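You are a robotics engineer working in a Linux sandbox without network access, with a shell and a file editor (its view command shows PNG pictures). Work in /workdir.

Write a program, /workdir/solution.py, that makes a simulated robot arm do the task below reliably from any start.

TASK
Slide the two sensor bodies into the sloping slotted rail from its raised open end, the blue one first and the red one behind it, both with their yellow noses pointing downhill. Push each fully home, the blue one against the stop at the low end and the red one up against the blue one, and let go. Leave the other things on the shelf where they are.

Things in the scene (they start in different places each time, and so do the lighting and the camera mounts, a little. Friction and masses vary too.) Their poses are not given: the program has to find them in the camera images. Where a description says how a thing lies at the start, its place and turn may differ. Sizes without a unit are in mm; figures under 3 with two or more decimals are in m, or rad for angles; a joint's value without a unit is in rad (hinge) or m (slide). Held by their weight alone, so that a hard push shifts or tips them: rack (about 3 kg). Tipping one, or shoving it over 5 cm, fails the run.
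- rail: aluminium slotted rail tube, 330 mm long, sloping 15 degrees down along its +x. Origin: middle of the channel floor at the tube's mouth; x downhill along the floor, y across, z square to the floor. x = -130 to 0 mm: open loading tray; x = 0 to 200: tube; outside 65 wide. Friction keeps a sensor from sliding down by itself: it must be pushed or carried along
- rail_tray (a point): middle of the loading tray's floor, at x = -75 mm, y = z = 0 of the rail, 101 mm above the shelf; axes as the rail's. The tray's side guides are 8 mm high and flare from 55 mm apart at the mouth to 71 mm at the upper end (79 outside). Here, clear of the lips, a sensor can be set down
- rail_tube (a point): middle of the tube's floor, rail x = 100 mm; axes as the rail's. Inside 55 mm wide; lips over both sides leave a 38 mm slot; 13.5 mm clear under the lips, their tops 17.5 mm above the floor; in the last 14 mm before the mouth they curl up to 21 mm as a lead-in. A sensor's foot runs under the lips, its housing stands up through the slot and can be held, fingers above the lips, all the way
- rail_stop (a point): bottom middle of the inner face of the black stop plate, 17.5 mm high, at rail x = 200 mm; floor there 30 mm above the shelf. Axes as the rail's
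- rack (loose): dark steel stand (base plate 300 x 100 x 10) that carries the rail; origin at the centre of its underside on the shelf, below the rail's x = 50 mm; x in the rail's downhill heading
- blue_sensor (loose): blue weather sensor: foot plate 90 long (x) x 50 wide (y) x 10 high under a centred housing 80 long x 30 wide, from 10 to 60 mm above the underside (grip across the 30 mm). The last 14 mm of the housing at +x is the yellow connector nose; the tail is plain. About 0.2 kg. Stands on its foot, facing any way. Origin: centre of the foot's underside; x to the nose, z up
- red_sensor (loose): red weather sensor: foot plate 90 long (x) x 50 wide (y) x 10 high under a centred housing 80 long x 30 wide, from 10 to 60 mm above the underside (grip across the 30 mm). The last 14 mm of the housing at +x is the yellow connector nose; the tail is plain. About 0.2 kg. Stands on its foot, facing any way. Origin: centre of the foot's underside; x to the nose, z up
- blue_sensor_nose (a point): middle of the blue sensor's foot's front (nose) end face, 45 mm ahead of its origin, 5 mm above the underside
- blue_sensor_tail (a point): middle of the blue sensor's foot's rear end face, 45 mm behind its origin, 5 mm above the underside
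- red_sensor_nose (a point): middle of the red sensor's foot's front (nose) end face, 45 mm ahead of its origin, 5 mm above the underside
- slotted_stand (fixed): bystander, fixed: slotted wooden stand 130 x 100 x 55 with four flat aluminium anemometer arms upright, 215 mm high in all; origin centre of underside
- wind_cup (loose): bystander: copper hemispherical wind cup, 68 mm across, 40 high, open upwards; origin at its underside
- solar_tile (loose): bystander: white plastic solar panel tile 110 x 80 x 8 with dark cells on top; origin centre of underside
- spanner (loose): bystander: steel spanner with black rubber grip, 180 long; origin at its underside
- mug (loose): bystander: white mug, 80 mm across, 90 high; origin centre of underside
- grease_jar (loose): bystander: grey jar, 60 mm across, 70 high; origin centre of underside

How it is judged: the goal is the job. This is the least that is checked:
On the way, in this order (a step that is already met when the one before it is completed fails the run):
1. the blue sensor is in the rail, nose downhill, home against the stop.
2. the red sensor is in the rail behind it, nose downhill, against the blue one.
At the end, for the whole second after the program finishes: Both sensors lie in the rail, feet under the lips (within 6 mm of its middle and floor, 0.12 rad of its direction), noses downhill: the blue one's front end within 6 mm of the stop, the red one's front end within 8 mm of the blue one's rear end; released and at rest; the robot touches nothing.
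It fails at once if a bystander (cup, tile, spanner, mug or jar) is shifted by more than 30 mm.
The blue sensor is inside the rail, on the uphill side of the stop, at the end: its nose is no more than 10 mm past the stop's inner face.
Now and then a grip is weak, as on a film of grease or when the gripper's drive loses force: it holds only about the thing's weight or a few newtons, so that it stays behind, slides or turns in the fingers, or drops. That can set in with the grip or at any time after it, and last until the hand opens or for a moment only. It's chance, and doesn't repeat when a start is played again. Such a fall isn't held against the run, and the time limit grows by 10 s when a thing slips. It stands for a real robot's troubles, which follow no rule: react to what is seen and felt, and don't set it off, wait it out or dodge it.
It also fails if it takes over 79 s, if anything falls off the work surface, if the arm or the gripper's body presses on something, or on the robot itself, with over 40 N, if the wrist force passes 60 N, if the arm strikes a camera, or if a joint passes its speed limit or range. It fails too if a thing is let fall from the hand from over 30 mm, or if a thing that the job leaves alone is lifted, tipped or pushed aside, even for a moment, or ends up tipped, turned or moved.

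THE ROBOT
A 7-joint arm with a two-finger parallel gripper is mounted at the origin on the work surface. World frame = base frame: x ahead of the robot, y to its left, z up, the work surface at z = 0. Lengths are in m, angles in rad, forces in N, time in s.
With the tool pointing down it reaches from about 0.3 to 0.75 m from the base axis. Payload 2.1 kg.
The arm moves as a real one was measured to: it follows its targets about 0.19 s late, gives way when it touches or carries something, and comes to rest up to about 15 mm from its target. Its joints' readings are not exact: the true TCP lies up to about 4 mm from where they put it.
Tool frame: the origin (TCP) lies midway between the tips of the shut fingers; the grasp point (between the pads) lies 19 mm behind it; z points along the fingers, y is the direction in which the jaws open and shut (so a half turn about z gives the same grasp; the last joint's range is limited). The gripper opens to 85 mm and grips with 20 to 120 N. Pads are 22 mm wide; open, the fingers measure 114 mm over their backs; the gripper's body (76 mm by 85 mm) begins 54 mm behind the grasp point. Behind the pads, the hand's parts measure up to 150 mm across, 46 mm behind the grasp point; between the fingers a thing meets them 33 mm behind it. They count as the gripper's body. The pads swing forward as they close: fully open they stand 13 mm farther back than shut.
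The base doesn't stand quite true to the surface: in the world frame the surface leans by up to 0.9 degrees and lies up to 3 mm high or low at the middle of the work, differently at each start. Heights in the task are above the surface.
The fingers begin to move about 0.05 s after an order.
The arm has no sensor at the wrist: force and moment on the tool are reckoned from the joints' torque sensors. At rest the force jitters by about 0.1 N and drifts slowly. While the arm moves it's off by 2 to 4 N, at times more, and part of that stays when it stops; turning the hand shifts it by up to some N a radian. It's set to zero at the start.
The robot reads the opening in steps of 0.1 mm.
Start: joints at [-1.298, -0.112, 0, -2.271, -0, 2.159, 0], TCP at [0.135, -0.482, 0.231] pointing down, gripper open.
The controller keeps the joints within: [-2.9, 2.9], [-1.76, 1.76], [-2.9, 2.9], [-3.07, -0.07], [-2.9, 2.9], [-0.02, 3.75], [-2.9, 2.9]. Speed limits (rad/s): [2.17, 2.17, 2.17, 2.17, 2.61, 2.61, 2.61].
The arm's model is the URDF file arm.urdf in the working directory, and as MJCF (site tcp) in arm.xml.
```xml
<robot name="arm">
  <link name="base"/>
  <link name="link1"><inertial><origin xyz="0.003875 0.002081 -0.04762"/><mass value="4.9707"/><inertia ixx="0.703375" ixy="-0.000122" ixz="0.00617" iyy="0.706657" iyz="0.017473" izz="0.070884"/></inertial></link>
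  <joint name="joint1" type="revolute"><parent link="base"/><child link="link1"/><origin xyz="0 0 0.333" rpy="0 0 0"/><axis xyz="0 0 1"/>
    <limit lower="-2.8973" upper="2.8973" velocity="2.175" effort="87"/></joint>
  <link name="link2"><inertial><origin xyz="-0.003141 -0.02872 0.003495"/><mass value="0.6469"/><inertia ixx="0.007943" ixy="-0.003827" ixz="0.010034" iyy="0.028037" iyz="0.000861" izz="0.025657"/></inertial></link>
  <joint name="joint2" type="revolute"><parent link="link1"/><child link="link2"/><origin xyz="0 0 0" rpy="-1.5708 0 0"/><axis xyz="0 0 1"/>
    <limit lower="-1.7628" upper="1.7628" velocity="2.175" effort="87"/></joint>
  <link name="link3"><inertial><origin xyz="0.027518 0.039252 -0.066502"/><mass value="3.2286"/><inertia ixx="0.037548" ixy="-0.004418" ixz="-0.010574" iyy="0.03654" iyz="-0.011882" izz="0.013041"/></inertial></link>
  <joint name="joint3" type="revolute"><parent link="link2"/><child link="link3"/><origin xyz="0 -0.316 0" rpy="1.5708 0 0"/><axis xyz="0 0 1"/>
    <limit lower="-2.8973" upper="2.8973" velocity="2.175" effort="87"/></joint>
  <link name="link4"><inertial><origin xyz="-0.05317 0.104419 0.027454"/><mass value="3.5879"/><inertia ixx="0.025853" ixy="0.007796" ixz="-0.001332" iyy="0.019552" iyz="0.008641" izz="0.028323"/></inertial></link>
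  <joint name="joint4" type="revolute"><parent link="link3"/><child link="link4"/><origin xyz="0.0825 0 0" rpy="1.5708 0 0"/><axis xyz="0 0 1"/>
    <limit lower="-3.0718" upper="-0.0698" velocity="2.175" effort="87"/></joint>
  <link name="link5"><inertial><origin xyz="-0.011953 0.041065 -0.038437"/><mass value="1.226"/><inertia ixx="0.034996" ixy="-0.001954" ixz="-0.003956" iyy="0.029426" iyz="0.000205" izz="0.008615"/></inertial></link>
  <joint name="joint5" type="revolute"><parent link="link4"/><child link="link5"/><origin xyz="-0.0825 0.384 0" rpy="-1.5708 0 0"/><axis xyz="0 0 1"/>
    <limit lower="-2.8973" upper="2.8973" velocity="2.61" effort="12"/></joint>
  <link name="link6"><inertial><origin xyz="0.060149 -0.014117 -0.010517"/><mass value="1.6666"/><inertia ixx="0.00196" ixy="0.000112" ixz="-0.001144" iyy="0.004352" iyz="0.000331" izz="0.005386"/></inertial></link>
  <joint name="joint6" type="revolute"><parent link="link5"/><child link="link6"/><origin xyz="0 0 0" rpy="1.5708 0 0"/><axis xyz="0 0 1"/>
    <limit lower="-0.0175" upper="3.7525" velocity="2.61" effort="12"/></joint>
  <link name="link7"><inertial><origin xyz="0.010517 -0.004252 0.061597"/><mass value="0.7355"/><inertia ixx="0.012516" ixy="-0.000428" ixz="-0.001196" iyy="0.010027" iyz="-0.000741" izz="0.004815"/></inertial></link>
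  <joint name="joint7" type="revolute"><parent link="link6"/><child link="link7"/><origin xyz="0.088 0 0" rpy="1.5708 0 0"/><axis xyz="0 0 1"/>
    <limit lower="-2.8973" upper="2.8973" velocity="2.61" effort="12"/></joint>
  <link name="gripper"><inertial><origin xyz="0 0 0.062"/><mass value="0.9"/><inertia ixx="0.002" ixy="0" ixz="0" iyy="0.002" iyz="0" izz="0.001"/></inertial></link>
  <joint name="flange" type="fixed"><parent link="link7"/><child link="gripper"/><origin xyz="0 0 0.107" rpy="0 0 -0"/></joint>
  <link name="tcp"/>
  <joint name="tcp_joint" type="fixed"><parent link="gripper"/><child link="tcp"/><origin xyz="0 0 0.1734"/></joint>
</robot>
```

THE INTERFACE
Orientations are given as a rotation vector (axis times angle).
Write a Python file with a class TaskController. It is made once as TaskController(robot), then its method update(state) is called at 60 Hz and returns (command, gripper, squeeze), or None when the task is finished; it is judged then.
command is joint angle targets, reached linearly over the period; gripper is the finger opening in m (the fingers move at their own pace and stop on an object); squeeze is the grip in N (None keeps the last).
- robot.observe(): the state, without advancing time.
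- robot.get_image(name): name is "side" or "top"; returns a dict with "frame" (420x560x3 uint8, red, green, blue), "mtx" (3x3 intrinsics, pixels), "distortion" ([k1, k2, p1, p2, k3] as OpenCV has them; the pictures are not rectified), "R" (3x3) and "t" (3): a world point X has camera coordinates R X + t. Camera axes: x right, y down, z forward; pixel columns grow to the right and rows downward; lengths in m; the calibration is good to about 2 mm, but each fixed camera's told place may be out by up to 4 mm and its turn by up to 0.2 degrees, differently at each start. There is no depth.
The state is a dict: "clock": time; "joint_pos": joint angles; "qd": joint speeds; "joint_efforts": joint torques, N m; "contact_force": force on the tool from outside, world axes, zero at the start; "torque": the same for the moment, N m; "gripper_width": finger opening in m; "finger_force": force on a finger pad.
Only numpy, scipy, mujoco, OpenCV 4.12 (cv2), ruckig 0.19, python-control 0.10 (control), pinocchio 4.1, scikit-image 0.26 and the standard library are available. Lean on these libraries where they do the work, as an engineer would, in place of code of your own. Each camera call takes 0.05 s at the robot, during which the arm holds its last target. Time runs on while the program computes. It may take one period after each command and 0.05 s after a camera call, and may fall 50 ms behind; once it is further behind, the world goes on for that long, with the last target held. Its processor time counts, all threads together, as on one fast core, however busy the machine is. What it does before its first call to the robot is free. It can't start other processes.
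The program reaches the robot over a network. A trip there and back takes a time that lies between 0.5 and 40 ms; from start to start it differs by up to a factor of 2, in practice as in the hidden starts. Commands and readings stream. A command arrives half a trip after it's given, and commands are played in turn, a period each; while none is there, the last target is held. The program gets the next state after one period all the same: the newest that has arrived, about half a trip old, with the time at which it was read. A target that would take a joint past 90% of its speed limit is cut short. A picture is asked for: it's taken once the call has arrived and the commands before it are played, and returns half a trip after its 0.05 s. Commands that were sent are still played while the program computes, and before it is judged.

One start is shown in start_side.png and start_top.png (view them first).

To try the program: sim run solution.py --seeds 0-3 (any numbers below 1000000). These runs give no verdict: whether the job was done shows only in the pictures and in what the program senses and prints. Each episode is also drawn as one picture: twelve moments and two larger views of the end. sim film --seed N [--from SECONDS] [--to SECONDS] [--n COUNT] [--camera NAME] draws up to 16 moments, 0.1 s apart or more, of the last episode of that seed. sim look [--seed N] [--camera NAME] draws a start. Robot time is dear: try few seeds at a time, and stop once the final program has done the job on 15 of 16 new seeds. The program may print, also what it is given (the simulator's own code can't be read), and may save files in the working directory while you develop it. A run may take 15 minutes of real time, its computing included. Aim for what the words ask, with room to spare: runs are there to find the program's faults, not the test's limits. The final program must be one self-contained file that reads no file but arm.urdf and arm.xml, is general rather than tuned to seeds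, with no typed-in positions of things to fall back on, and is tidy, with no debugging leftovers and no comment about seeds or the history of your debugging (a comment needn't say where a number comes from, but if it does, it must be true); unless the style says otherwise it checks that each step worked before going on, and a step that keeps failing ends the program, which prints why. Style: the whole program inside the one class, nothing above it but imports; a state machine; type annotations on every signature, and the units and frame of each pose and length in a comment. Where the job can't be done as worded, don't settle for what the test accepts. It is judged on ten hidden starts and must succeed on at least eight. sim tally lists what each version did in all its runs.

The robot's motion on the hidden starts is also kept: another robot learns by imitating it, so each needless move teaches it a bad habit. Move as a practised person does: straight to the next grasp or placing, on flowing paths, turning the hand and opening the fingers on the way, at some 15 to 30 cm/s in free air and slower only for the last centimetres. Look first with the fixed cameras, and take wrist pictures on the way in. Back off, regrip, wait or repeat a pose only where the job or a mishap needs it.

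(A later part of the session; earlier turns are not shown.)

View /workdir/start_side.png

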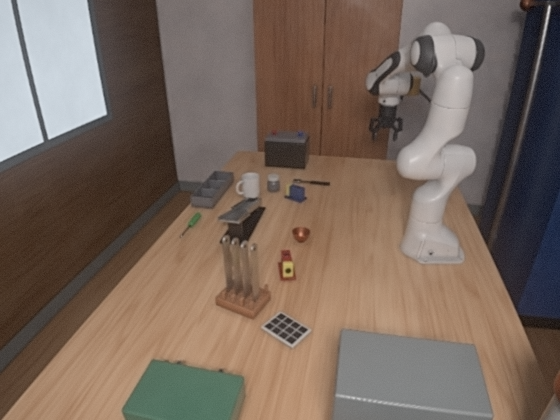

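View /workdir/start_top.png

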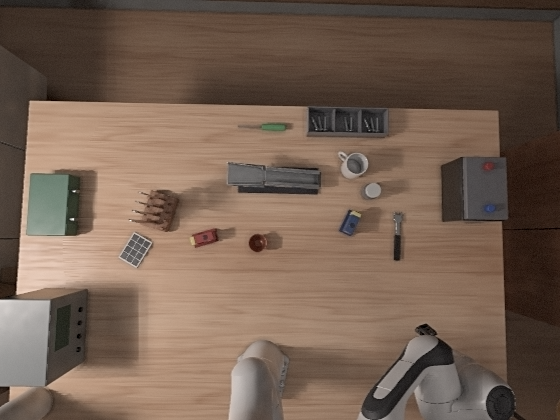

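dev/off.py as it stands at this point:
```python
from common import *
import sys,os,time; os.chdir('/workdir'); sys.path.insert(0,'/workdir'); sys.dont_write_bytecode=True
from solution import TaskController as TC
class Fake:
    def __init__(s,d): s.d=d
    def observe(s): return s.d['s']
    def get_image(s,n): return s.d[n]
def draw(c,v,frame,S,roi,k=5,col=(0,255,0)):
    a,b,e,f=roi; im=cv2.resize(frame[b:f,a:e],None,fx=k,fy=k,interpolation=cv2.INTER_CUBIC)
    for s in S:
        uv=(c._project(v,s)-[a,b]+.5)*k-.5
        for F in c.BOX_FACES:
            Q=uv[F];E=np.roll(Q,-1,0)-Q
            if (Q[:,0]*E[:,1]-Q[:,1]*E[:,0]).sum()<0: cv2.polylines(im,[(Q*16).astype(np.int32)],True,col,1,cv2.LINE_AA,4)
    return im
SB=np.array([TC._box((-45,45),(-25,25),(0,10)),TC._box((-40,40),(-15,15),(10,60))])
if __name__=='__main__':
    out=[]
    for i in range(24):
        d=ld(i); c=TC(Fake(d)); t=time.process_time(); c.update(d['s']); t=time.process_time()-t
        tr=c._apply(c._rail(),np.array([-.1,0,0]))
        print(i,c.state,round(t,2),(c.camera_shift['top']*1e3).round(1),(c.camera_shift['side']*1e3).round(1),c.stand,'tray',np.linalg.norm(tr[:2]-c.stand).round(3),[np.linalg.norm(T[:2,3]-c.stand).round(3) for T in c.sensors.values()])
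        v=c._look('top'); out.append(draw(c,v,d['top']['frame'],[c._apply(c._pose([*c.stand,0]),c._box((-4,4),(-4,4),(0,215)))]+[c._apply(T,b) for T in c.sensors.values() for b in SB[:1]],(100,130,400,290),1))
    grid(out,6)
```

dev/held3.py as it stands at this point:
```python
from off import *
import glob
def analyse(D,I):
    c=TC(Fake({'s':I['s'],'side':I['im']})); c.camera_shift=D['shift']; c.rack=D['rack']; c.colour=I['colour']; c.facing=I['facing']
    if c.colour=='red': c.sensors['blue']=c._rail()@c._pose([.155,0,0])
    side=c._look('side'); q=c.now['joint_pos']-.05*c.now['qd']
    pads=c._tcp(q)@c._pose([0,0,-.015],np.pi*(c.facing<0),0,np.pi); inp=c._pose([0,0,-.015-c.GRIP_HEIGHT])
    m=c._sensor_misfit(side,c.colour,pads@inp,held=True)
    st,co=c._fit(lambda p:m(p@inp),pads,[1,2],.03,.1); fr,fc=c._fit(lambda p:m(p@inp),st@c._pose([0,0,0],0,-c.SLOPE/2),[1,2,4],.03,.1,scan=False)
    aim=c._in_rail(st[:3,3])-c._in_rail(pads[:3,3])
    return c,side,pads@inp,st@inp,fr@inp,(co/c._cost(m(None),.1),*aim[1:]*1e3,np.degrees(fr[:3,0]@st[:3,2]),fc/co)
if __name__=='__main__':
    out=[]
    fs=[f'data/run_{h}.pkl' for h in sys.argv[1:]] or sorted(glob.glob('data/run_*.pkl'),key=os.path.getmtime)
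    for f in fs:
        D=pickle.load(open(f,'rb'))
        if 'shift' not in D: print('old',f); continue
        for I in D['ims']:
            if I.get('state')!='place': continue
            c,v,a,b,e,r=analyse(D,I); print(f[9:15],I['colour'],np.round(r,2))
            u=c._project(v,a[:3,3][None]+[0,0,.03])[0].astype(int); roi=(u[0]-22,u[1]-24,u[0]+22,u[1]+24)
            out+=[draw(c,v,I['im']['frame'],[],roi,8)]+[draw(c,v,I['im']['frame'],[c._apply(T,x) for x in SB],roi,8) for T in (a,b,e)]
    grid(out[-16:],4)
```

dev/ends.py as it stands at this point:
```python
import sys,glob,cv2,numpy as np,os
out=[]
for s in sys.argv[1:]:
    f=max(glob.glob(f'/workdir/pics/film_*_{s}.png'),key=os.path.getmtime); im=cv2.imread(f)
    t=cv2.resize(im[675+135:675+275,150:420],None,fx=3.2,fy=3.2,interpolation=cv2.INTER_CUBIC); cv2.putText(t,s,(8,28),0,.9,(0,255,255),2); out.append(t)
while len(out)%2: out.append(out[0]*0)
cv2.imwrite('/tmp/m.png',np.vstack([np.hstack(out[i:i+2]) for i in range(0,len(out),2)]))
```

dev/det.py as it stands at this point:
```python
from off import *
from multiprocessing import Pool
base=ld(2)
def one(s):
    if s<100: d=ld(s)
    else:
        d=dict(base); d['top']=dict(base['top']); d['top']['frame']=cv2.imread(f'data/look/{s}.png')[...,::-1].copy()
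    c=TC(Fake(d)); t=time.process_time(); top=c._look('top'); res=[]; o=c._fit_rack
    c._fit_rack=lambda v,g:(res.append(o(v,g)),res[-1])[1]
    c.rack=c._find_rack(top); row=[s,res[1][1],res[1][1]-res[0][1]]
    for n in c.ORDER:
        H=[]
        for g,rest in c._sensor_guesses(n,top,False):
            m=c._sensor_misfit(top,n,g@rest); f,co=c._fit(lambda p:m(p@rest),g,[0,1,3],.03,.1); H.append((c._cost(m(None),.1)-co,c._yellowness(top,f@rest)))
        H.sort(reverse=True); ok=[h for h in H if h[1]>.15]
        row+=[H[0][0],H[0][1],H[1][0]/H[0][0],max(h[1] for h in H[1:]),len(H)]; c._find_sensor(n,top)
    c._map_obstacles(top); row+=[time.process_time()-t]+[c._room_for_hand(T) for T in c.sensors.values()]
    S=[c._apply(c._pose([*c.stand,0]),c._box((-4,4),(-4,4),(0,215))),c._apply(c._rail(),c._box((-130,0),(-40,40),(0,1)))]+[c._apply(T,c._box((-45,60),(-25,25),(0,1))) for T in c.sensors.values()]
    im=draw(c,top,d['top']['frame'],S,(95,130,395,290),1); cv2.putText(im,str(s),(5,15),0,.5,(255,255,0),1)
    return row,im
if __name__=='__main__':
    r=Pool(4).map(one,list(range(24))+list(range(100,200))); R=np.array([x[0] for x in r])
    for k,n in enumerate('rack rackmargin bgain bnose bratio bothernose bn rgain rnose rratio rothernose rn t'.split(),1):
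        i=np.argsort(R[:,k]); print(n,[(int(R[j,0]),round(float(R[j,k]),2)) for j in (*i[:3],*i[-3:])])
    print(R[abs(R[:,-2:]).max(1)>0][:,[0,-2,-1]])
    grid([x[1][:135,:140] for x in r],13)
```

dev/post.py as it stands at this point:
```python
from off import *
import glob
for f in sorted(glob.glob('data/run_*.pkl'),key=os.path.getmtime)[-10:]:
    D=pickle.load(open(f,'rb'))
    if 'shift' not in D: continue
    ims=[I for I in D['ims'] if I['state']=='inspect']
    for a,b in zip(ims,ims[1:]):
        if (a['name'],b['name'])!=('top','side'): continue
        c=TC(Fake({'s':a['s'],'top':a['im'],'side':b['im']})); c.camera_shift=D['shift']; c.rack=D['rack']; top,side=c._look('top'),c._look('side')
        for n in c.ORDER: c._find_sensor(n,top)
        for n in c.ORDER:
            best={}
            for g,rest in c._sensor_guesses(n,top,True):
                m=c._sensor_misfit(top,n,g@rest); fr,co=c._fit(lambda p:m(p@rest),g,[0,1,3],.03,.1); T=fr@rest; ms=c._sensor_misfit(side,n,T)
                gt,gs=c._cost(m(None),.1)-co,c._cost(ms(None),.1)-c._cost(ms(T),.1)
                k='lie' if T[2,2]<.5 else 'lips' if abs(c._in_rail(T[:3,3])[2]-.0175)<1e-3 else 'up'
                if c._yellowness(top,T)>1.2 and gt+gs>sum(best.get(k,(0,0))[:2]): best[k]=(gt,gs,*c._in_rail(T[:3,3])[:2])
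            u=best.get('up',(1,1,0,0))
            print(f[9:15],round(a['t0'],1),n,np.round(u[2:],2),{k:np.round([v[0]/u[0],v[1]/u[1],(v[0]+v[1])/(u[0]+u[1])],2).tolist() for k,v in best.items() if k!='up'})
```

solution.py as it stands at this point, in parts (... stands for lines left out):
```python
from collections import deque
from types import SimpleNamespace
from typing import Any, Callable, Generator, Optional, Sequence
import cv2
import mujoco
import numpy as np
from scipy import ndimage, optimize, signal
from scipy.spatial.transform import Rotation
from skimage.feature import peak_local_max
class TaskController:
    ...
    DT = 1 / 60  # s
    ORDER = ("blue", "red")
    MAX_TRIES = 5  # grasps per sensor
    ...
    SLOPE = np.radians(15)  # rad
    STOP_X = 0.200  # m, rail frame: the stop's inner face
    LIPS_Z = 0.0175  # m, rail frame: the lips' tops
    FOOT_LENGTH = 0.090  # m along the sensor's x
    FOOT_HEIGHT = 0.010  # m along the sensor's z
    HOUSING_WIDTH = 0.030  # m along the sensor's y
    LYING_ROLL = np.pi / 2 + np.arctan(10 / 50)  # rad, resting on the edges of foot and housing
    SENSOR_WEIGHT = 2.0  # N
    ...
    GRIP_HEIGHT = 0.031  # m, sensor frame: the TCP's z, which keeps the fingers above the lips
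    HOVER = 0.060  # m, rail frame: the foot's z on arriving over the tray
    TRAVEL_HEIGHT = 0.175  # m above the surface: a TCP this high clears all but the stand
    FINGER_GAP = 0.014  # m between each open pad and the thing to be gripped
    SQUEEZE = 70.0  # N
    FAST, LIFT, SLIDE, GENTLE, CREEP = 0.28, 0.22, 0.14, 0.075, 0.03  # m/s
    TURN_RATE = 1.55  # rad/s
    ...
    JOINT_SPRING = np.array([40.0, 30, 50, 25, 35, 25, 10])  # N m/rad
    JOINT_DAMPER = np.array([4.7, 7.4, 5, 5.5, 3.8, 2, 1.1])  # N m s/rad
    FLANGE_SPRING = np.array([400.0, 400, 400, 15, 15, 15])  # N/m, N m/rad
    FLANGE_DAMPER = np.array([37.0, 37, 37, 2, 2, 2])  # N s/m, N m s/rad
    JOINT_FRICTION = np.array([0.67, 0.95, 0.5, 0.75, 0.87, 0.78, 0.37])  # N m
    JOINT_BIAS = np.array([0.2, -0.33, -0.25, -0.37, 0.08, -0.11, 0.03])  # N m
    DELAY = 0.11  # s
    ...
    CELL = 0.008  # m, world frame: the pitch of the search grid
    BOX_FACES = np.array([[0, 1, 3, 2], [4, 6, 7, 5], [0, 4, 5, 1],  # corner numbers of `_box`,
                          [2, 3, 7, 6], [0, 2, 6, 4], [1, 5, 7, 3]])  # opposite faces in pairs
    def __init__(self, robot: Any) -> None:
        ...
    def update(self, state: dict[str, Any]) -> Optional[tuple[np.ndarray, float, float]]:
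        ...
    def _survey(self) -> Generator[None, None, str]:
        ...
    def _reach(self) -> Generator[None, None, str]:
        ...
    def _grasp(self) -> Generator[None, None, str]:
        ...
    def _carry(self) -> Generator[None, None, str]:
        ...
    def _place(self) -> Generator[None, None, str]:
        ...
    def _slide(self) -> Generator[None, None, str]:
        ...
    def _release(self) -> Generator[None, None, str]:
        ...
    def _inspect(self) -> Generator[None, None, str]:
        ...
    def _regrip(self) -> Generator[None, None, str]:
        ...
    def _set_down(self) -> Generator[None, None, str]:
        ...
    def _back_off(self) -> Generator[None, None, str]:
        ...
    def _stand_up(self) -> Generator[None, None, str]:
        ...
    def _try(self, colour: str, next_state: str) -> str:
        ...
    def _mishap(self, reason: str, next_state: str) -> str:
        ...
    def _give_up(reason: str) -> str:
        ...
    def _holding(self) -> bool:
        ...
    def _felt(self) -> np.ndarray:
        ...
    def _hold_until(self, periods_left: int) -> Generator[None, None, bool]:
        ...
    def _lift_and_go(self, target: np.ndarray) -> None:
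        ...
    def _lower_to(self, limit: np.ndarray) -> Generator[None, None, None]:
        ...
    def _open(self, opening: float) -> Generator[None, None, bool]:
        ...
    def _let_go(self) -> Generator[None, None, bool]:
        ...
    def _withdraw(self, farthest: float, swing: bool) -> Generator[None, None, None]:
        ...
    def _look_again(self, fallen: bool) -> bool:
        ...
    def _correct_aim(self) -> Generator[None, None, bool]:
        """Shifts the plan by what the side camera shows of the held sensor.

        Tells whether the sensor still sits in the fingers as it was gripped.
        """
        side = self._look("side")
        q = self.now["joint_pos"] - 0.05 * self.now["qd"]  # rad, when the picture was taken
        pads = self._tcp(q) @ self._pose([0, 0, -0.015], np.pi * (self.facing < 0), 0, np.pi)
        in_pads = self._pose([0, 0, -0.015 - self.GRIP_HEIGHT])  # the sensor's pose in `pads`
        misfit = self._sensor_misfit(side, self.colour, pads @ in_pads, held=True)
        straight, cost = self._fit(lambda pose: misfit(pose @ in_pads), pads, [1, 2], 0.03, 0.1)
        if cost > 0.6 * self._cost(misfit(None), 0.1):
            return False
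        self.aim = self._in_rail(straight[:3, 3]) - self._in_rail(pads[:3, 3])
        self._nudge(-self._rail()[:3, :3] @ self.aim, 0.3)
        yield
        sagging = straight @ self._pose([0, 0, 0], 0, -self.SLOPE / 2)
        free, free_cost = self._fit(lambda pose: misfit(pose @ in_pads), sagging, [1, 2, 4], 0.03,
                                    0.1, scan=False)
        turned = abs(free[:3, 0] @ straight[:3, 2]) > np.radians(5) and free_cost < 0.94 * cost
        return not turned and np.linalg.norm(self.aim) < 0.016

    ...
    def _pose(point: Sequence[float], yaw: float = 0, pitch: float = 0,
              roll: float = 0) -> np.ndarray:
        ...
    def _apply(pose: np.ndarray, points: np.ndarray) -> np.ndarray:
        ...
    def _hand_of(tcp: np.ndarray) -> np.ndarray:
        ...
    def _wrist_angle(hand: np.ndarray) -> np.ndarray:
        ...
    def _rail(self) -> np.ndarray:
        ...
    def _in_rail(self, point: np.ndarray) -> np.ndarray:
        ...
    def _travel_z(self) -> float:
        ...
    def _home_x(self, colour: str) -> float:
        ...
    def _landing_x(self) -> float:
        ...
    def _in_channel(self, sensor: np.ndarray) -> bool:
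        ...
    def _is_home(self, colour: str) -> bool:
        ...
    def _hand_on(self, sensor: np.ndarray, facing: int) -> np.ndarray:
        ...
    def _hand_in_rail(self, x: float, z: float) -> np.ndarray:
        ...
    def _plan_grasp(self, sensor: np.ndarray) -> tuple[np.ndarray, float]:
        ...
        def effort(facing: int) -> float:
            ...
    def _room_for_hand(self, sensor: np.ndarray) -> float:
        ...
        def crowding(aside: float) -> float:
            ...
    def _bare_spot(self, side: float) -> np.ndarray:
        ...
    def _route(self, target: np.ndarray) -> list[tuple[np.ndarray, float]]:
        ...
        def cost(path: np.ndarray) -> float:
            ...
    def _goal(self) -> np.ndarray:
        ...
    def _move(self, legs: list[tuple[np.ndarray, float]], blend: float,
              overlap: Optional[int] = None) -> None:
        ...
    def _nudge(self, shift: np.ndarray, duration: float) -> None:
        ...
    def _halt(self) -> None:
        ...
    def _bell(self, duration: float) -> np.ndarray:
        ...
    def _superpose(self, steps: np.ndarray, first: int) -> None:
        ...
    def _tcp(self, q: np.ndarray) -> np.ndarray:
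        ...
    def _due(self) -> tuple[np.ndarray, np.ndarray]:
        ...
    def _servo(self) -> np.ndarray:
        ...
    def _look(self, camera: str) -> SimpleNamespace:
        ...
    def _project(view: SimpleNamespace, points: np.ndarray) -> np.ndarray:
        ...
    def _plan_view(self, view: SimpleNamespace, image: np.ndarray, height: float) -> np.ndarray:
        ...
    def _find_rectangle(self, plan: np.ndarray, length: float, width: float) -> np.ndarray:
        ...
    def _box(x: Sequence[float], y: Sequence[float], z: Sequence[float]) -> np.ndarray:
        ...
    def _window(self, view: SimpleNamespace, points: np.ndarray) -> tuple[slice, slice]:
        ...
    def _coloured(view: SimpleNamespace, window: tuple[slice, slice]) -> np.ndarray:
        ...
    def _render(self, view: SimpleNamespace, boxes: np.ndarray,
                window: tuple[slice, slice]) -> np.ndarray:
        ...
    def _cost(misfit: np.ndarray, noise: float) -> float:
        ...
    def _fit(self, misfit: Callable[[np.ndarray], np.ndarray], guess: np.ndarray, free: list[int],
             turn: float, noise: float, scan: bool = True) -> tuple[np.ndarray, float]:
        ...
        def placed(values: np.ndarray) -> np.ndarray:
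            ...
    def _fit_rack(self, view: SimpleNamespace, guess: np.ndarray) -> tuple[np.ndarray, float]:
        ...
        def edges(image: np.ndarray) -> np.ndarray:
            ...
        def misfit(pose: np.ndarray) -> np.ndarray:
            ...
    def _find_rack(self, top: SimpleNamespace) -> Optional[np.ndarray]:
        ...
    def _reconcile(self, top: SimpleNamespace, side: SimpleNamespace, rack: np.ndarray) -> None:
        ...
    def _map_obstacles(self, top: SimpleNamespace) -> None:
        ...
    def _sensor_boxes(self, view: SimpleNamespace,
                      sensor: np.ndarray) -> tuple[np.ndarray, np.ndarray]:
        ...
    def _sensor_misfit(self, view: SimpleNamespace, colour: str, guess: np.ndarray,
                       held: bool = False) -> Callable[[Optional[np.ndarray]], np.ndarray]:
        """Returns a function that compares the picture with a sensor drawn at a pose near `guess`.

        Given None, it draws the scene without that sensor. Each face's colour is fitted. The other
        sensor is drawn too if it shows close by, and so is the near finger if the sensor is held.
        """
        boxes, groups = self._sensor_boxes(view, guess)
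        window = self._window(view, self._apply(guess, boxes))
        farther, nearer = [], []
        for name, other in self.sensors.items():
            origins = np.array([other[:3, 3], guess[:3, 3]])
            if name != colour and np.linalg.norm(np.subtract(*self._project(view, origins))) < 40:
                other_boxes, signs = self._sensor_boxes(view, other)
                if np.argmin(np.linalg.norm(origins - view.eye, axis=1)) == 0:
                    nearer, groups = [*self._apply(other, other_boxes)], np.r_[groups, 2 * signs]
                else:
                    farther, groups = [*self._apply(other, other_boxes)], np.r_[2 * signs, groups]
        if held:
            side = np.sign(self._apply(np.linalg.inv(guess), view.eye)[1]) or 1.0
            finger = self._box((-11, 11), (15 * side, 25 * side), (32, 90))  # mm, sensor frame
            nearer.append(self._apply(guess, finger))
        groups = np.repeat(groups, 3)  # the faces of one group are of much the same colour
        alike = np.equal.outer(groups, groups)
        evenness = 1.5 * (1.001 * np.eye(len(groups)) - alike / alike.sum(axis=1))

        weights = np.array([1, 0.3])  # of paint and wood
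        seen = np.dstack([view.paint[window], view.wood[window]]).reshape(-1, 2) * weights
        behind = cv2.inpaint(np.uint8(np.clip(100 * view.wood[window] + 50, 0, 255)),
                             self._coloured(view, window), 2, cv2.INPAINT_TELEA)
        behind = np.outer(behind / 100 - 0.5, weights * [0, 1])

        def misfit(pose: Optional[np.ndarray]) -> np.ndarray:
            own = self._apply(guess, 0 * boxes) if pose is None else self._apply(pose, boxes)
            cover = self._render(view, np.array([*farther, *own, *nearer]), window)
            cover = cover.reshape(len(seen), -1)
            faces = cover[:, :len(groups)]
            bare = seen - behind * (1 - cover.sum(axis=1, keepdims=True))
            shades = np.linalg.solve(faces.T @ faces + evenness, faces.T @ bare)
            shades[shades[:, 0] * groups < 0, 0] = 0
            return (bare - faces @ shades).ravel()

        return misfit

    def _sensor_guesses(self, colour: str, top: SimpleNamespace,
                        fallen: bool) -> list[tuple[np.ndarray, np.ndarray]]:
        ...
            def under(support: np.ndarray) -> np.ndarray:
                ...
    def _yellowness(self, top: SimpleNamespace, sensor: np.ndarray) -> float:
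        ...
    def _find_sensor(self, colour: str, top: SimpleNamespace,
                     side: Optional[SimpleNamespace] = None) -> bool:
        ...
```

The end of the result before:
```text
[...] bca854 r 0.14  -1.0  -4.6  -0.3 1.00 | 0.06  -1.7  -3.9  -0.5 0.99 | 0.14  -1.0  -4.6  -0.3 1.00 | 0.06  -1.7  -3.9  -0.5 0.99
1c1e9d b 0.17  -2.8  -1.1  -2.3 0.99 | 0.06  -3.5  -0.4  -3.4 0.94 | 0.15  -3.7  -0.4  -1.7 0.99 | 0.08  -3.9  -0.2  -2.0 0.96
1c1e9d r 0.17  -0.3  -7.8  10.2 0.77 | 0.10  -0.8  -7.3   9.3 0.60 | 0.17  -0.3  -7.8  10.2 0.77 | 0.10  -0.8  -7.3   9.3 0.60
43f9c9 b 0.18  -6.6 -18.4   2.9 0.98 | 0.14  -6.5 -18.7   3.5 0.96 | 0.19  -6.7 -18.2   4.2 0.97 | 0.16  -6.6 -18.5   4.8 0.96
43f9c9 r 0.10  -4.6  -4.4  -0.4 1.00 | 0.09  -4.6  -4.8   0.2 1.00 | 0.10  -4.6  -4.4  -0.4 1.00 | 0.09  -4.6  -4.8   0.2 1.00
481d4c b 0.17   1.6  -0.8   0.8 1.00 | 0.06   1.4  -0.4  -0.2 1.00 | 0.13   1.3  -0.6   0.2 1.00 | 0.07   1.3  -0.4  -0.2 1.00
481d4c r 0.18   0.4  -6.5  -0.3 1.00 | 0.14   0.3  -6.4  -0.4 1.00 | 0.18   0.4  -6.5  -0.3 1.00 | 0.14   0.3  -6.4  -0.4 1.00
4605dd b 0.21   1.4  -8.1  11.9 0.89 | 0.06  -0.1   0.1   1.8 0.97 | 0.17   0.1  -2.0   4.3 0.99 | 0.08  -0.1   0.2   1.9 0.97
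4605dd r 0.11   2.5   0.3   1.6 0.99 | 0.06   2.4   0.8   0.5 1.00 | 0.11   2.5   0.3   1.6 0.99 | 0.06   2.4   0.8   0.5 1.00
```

```bash
cd /workdir && cp solution.py dev/v_val1.py && python - <<'EOF'
s=open('solution.py').read()
a=s.index("        weights = np.array([1, 0.3])"); b=s.index("        def misfit(pose: Optional")
s=s[:a]+'''        colours = np.dstack([view.paint[window], view.wood[window]])
        levels = np.uint8(np.clip(100 * colours + 50.5, 0, 255))
        behind = np.dstack([cv2.inpaint(layer, self._coloured(view, window), 2, cv2.INPAINT_TELEA)
                            for layer in cv2.split(levels)]) / 100 - 0.5
        seen, behind = (image.reshape(-1, 2) * [1, 0.3] for image in (colours, behind))

'''+s[b:]
s=s.replace("free_cost < 0.94 * cost","free_cost < 0.9 * cost")
open('solution.py','w').write(s)
EOF
cd dev; cat > cmp.py <<'EOF'
from off import *
import glob
from multiprocessing import Pool
ns={}; exec(open('dev/v_val1.py').read(),ns); OLD=ns['TaskController']
base=ld(2)
def one(s):
    if s<100: d=ld(s)
    else:
        d=dict(base); d['top']=dict(base['top']); d['top']['frame']=cv2.imread(f'data/look/{s}.png')[...,::-1].copy()
    P=[]
    for K in (OLD,TC):
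        c=K(Fake(d)); top=c._look('top'); c.rack=c._find_rack(top); assert all([c._find_sensor(n,top) for n in c.ORDER]); P.append(c.sensors)
    r=[s]
    for n in c.ORDER:
        E=np.linalg.inv(P[0][n])@P[1][n]; r+=[E[0,3]*1e3,E[1,3]*1e3,np.degrees(np.arctan2(E[1,0],E[0,0]))]
    return r
if __name__=='__main__':
    R=np.array(Pool(4).map(one,list(range(24))+list(range(100,200)))); print('mean',R[:,1:].mean(0),'sd',R[:,1:].std(0),'max',abs(R[:,1:]).max(0),R[abs(R[:,1:]).argmax(0),0])
    for f in sorted(glob.glob('data/run_*.pkl'),key=os.path.getmtime):
        D=pickle.load(open(f,'rb')); T=[I for I in D['ims'] if I.get('name')=='top']
        if 'shift' not in D or len(T)<2: continue
        row=[]
        for K in (OLD,TC):
            c=K(Fake({'s':T[-1]['s'],'top':T[-1]['im']})); c.camera_shift=D['shift']; top=c._look('top'); c.rack=c._fit_rack(top,D['rack'])[0]
            c.sensors={n:c._rail()@c._pose([c._home_x(n),0,0]) for n in c.ORDER}
            for n in c.ORDER[::-1]: c._find_sensor(n,top)
            for n in c.ORDER: row+=list((c._in_rail(c.sensors[n][:3,3])-[c._home_x(n),0,0])[:2]*1e3)
        print(f[9:15],np.round(row[:4],1),np.round(row[4:],1))
EOF
OMP_NUM_THREADS=1 python cmp.py;  OMP_NUM_THREADS=1 python det.py | cut -c1-150 | head -13; OMP_NUM_THREADS=1 python post.py
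```

```text
7a3e4d 7.6 blue [-0.38 -0.09] {'lie': [0.9, 0.53, 0.7]}
7a3e4d 7.6 red [ 0.26 -0.25] {'lie': [0.93, 4.34, 0.95]}
7a3e4d 28.0 blue [0.15 0.  ] {'lie': [0.88, -0.46, 0.87], 'lips': [1.01, 0.51, 1.0]}
7a3e4d 28.0 red [0.06 0.  ] {'lips': [1.0, 0.66, 0.85]}
d6f1e4 22.8 blue [0.15 0.  ] {'lie': [0.65, 2.58, 0.73], 'lips': [0.99, 0.18, 0.96]}
d6f1e4 22.8 red [ 0.06 -0.  ] {'lips': [1.0, 0.64, 0.84]}
0b137b 23.2 blue [0.15 0.  ] {'lie': [0.83, 3.49, 0.88], 'lips': [1.01, 0.69, 1.0]}
0b137b 23.2 red [0.06 0.  ] {'lips': [1.0, 0.55, 0.75]}
9bb0b3 22.6 blue [0.15 0.  ] {'lie': [0.91, 2.25, 0.91], 'lips': [1.01, 4.73, 0.99]}
9bb0b3 22.6 red [ 0.06 -0.  ] {'lie': [0.84, 0.6, 0.73], 'lips': [1.0, 0.69, 0.86]}
01f2fa 11.4 blue [0.15 0.  ] {'lie': [0.81, 0.76, 0.77], 'lips': [1.0, 0.76, 0.84]}
01f2fa 11.4 red [-0.2  -0.26] {'lie': [0.92, 0.56, 0.64]}
01f2fa 18.5 blue [0.15 0.  ] {'lie': [0.8, 0.76, 0.78], 'lips': [1.0, 0.77, 0.85]}
01f2fa 18.5 red [-0.1  -0.16] {'lie': [0.97, 0.84, 0.87]}
01f2fa 31.8 blue [ 0.15 -0.  ] {'lie': [0.87, 0.59, 0.88], 'lips': [0.93, 2.37, 0.85]}
01f2fa 31.8 red [ 0.06 -0.  ] {'lips': [1.01, 0.75, 0.86], 'lie': [0.73, 0.59, 0.65]}
bca854 11.3 blue [-0.2  -0.37] {'lie': [0.87, 0.45, 0.49]}
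bca854 11.3 red [ 0.34 -0.15] {'lie': [0.95, 0.8, 0.89]}
bca854 32.1 blue [0.15 0.  ] {'lie': [0.89, 0.84, 0.89], 'lips': [1.0, 0.47, 0.94]}
bca854 32.1 red [0.06 0.  ] {'lie': [0.83, 0.69, 0.76], 'lips': [0.99, 0.77, 0.88]}
1c1e9d 9.9 blue [ 0.29 -0.17] {'lie': [1.29, 1.13, 1.2]}
1c1e9d 9.9 red [-0.08 -0.21] {'lie': [0.94, 0.2, 0.62]}
1c1e9d 20.5 blue [ 0.53 -0.32] {'lie': [0.91, 0.86, 0.89]}
1c1e9d 20.5 red [-0.08 -0.21] {'lie': [0.93, 0.19, 0.62]}
1c1e9d 41.5 blue [0.15 0.  ] {'lie': [0.87, -9.86, 0.85], 'lips': [1.0, -26.53, 0.93]}
1c1e9d 41.5 red [0.06 0.  ] {'lie': [0.88, 0.67, 0.78], 'lips': [1.0, 0.73, 0.86]}
43f9c9 9.8 blue [0.16 0.  ] {'lie': [0.85, 0.72, 0.79], 'lips': [1.0, 0.79, 0.9]}
43f9c9 9.8 red [-0.07 -0.13] {'lie': [0.93, 0.78, 0.83]}
481d4c 20.0 blue [0.15 0.  ] {'lie': [0.84, 1.17, 1.03], 'lips': [1.0, 0.88, 0.93]}
481d4c 20.0 red [-0.04 -0.26] {'lie': [1.19, 1.82, 1.43]}
481d4c 31.2 blue [0.15 0.  ] {'lie': [0.83, 1.17, 1.03], 'lips': [1.0, 0.88, 0.93]}
481d4c 31.2 red [-0.2  -0.47] {'lie': [0.93, 0.95, 0.94]}
481d4c 35.6 blue [0.15 0.  ] {'lie': [0.84, 1.16, 1.02], 'lips': [1.0, 0.87, 0.93]}
481d4c 35.6 red [-0.2  -0.48] {'lie': [0.89, 0.63, 0.78]}
multiprocessing.pool.RemoteTraceback: 
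"""
Traceback (most recent call last):
  File "/workdir/dev/cmp.py", line 12, in one
    c=K(Fake(d)); top=c._look('top'); c.rack=c._find_rack(top); assert all([c._find_sensor(n,top) for n in c.ORDER]); P.append(c.sensors)
                                                                       ~~~^^^^^^^^^^^^^^^^^^^^^^^^^^^^^^^^^^^^^^^^^^
AssertionError
"""

The above exception was the direct cause of the following exception:

Traceback (most recent call last):
  File "/workdir/dev/cmp.py", line 18, in <module>
    R=np.array(Pool(4).map(one,list(range(24))+list(range(100,200)))); print('mean',R[:,1:].mean(0),'sd',R[:,1:].std(0),'max',abs(R[:,1:]).max(0),R[abs(R[:,1:]).argmax(0),0])
               ~~~~~~~~~~~^^^^^^^^^^^^^^^^^^^^^^^^^^^^^^^^^^^^^^^^^^
AssertionError
Traceback (most recent call last):
  File "/workdir/dev/det.py", line 22, in <module>
    r=Pool(4).map(one,list(range(24))+list(range(100,200))); R=np.array([x[0] for x in r])
                                                               ~~~~~~~~^^^^^^^^^^^^^^^^^^^
ValueError: setting an array element with a sequence. The requested array has an inhomogeneous shape after 1 dimensions. The detected shape was (124,) + inhomogeneous part.
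```

```bash
cd /workdir && python - <<'EOF'
s=open('solution.py').read()
a=s.index("        colours = np.dstack([view.paint[window]"); b=s.index("        def misfit(pose: Optional")
s=s[:a]+'''        def background(layer: np.ndarray) -> np.ndarray:
            levels = np.uint8(np.clip(100 * layer + 50, 0, 255))
            filled = cv2.inpaint(levels, self._coloured(view, window), 2, cv2.INPAINT_TELEA)
            return filled / 100 - 0.5

        paint, wood = view.paint[window], view.wood[window]
        tint = background(paint) if held else np.zeros_like(paint)  # the tray mirrors colours
        seen, behind = (np.dstack(layers).reshape(-1, 2) * [1, 0.3]
                        for layers in ((paint, wood), (tint, background(wood))))

'''+s[b:]
open('solution.py','w').write(s)
EOF
cd dev; OMP_NUM_THREADS=1 python cmp.py; OMP_NUM_THREADS=1 python held3.py | grep -v old | tail -12
```

```text
mean [0. 0. 0. 0. 0. 0.] sd [0. 0. 0. 0. 0. 0.] max [0. 0. 0. 0. 0. 0.] [149.  17. 167. 100. 134. 131.]
4660eb [-1.2  2.7 -1.7  1.9] [-1.2  2.7 -1.7  1.9]
cc1451 [ 0.7 -0.6 -0.7 -1.2] [ 0.7 -0.6 -0.7 -1.2]
ee5061 [-2.2  0.6 -2.4  2.2] [-2.2  0.6 -2.4  2.2]
69b2a8 [-0.7  0.9 -1.1  1.5] [-0.7  0.9 -1.1  1.5]
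aa620d [-0.3  1.5 -1.  -1.4] [-0.3  1.5 -1.  -1.4]
dbedc3 [-0.2  1.6 -1.   1.4] [-0.2  1.6 -1.   1.4]
17490b [-1.8  1.  -2.4  0.9] [-1.8  1.  -2.4  0.9]
456808 [-1.8  2.2 -2.7  0.9] [-1.8  2.2 -2.7  0.9]
99d673 [-0.5  2.5 -0.4  1.8] [-0.5  2.5 -0.4  1.8]
7a3e4d [-1.9  3.4 -2.   1.9] [-1.9  3.4 -2.   1.9]
d6f1e4 [-1.2  1.5 -1.2 -0.3] [-1.2  1.5 -1.2 -0.3]
0b137b [-2.1  0.9 -2.6  0.9] [-2.1  0.9 -2.6  0.9]
9bb0b3 [-1.3  2.9 -1.4 -1. ] [-1.3  2.9 -1.4 -1. ]
01f2fa [-0.2 -0.4 -1.1  0.2] [-0.2 -0.4 -1.1  0.2]
bca854 [-0.3  0.2 -1.   1.8] [-0.3  0.2 -1.   1.8]
1c1e9d [-0.8  0.9 -1.3  2.3] [-0.8  0.9 -1.3  2.3]
43f9c9 [ 0.2  0.4 -0.7  2.2] [ 0.2  0.4 -0.7  2.2]
481d4c [-1.3  1.  -2.4 -0.4] [-1.3  1.  -2.4 -0.4]
4605dd [-3.8  2.1 -3.6  1. ] [-3.8  2.1 -3.6  1. ]
01f2fa blue [ 0.45 -3.01 -1.48 -1.44  1.  ]
01f2fa red [ 0.24 -1.49 -2.74 -0.95  1.  ]
bca854 blue [ 0.06  2.98 -1.38  1.19  1.01]
bca854 red [ 0.06 -1.62 -3.96 -0.5   1.  ]
1c1e9d blue [ 0.07 -3.46 -0.41 -3.41  0.95]
1c1e9d red [ 0.11 -0.79 -7.33  9.36  0.6 ]
43f9c9 blue [  0.14  -6.47 -18.64   3.62   0.96]
43f9c9 red [ 0.09 -4.59 -4.78  0.2   1.  ]
481d4c blue [ 0.06  1.41 -0.4  -0.21  1.  ]
481d4c red [ 0.14  0.28 -6.38 -0.38  1.  ]
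4605dd blue [0.06 0.   0.   1.94 0.98]
4605dd red [0.06 2.4  0.89 0.66 1.  ]
```

```bash
cd /workdir && sim run solution.py --seeds 1004-1007 | grep -v drawn; python dev/ends.py 1004 1005 1006 1007
```

View /tmp/m.png

```text
seed 1004: ran (24.23 s, 0.48 s of it while the program computed)
  peaks (forces smoothed over 0.04 s; joint_speed as a share of its limit): {'wrist_N': 8.42, 'joint_speed': 0.57}
  printed:
    Both sensors are home.
seed 1005: ran (24.06 s, 0.42 s of it while the program computed)
  peaks (forces smoothed over 0.04 s; joint_speed as a share of its limit): {'wrist_N': 7.83, 'joint_speed': 0.75}
  printed:
    Both sensors are home.
seed 1006: ran (23.18 s, 0.49 s of it while the program computed)
  peaks (forces smoothed over 0.04 s; joint_speed as a share of its limit): {'wrist_N': 8.8, 'joint_speed': 0.49}
  printed:
    Both sensors are home.
seed 1007: ran (25.22 s, 0.57 s of it while the program computed)
  peaks (forces smoothed over 0.04 s; joint_speed as a share of its limit): {'wrist_N': 9.48, 'joint_speed': 0.75}
  printed:
    Both sensors are home.
4 run
```

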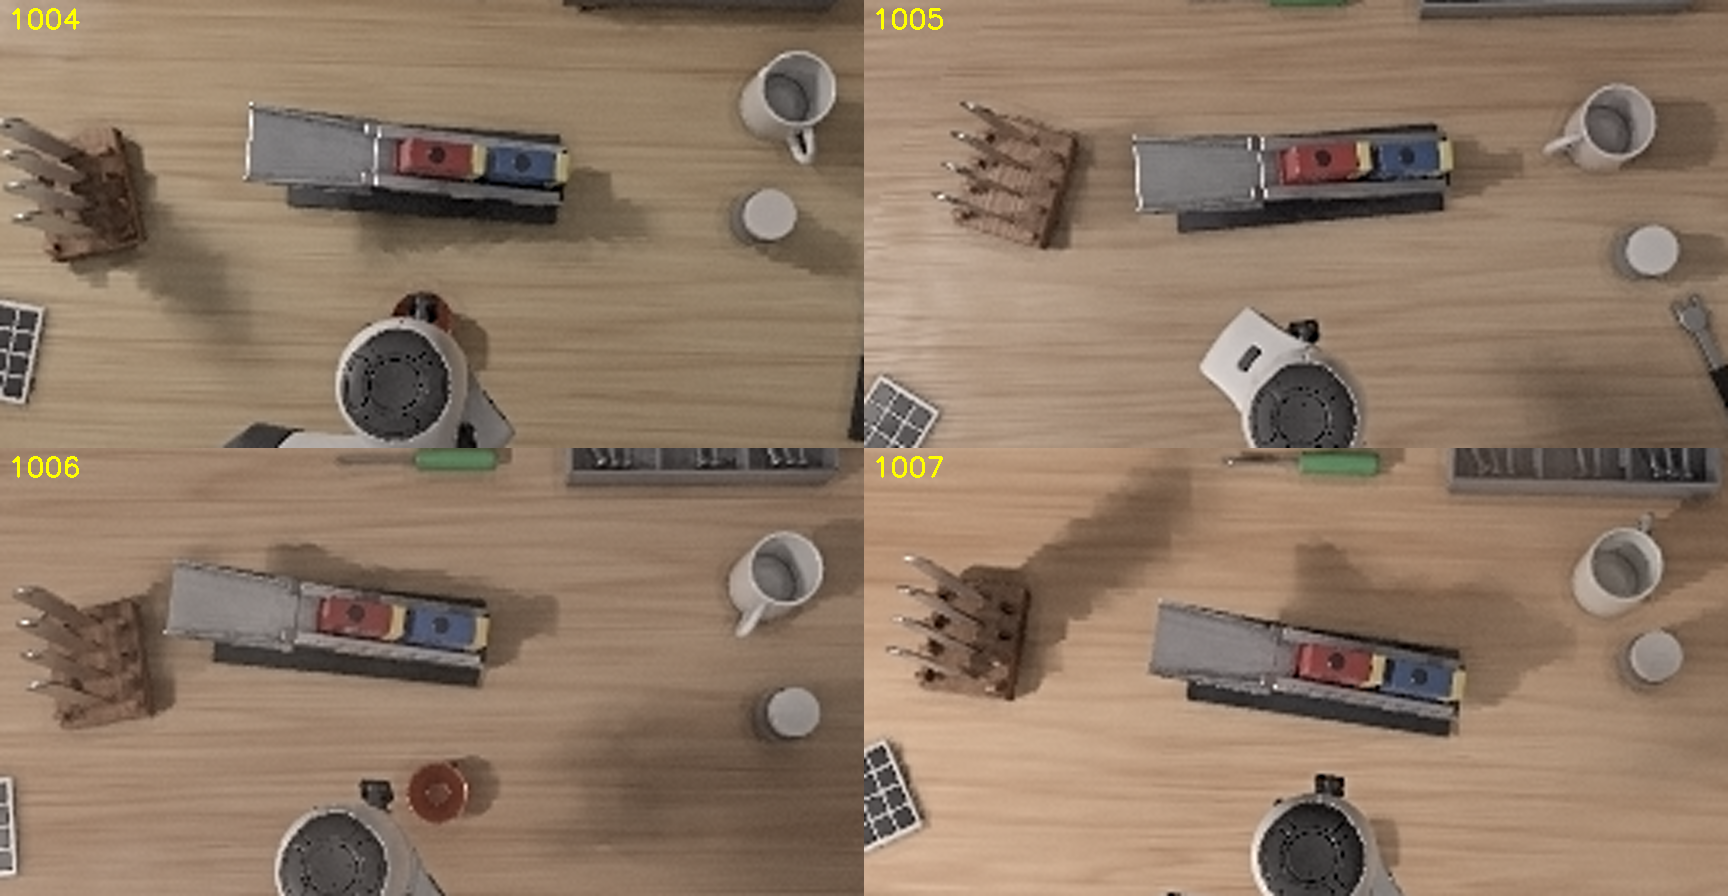

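```bash
cd /workdir && sim run solution.py --seeds 1008-1011 | grep -v drawn; python dev/ends.py 1008 1009 1010 1011
```

View /tmp/m.png

```text
seed 1008: ran (23.29 s, 0.61 s of it while the program computed)
  peaks (forces smoothed over 0.04 s; joint_speed as a share of its limit): {'wrist_N': 9.04, 'joint_speed': 0.55}
  printed:
    Both sensors are home.
seed 1009: ran (24.75 s, 0.47 s of it while the program computed)
  peaks (forces smoothed over 0.04 s; joint_speed as a share of its limit): {'wrist_N': 8.16, 'joint_speed': 0.77}
  printed:
    Both sensors are home.
seed 1010: ran (25.22 s, 0.53 s of it while the program computed)
  peaks (forces smoothed over 0.04 s; joint_speed as a share of its limit): {'wrist_N': 7.26, 'joint_speed': 0.75}
  printed:
    Both sensors are home.
seed 1011: ran (24.89 s, 0.46 s of it while the program computed)
  peaks (forces smoothed over 0.04 s; joint_speed as a share of its limit): {'wrist_N': 6.77, 'joint_speed': 0.77}
  printed:
    Both sensors are home.
4 run
```

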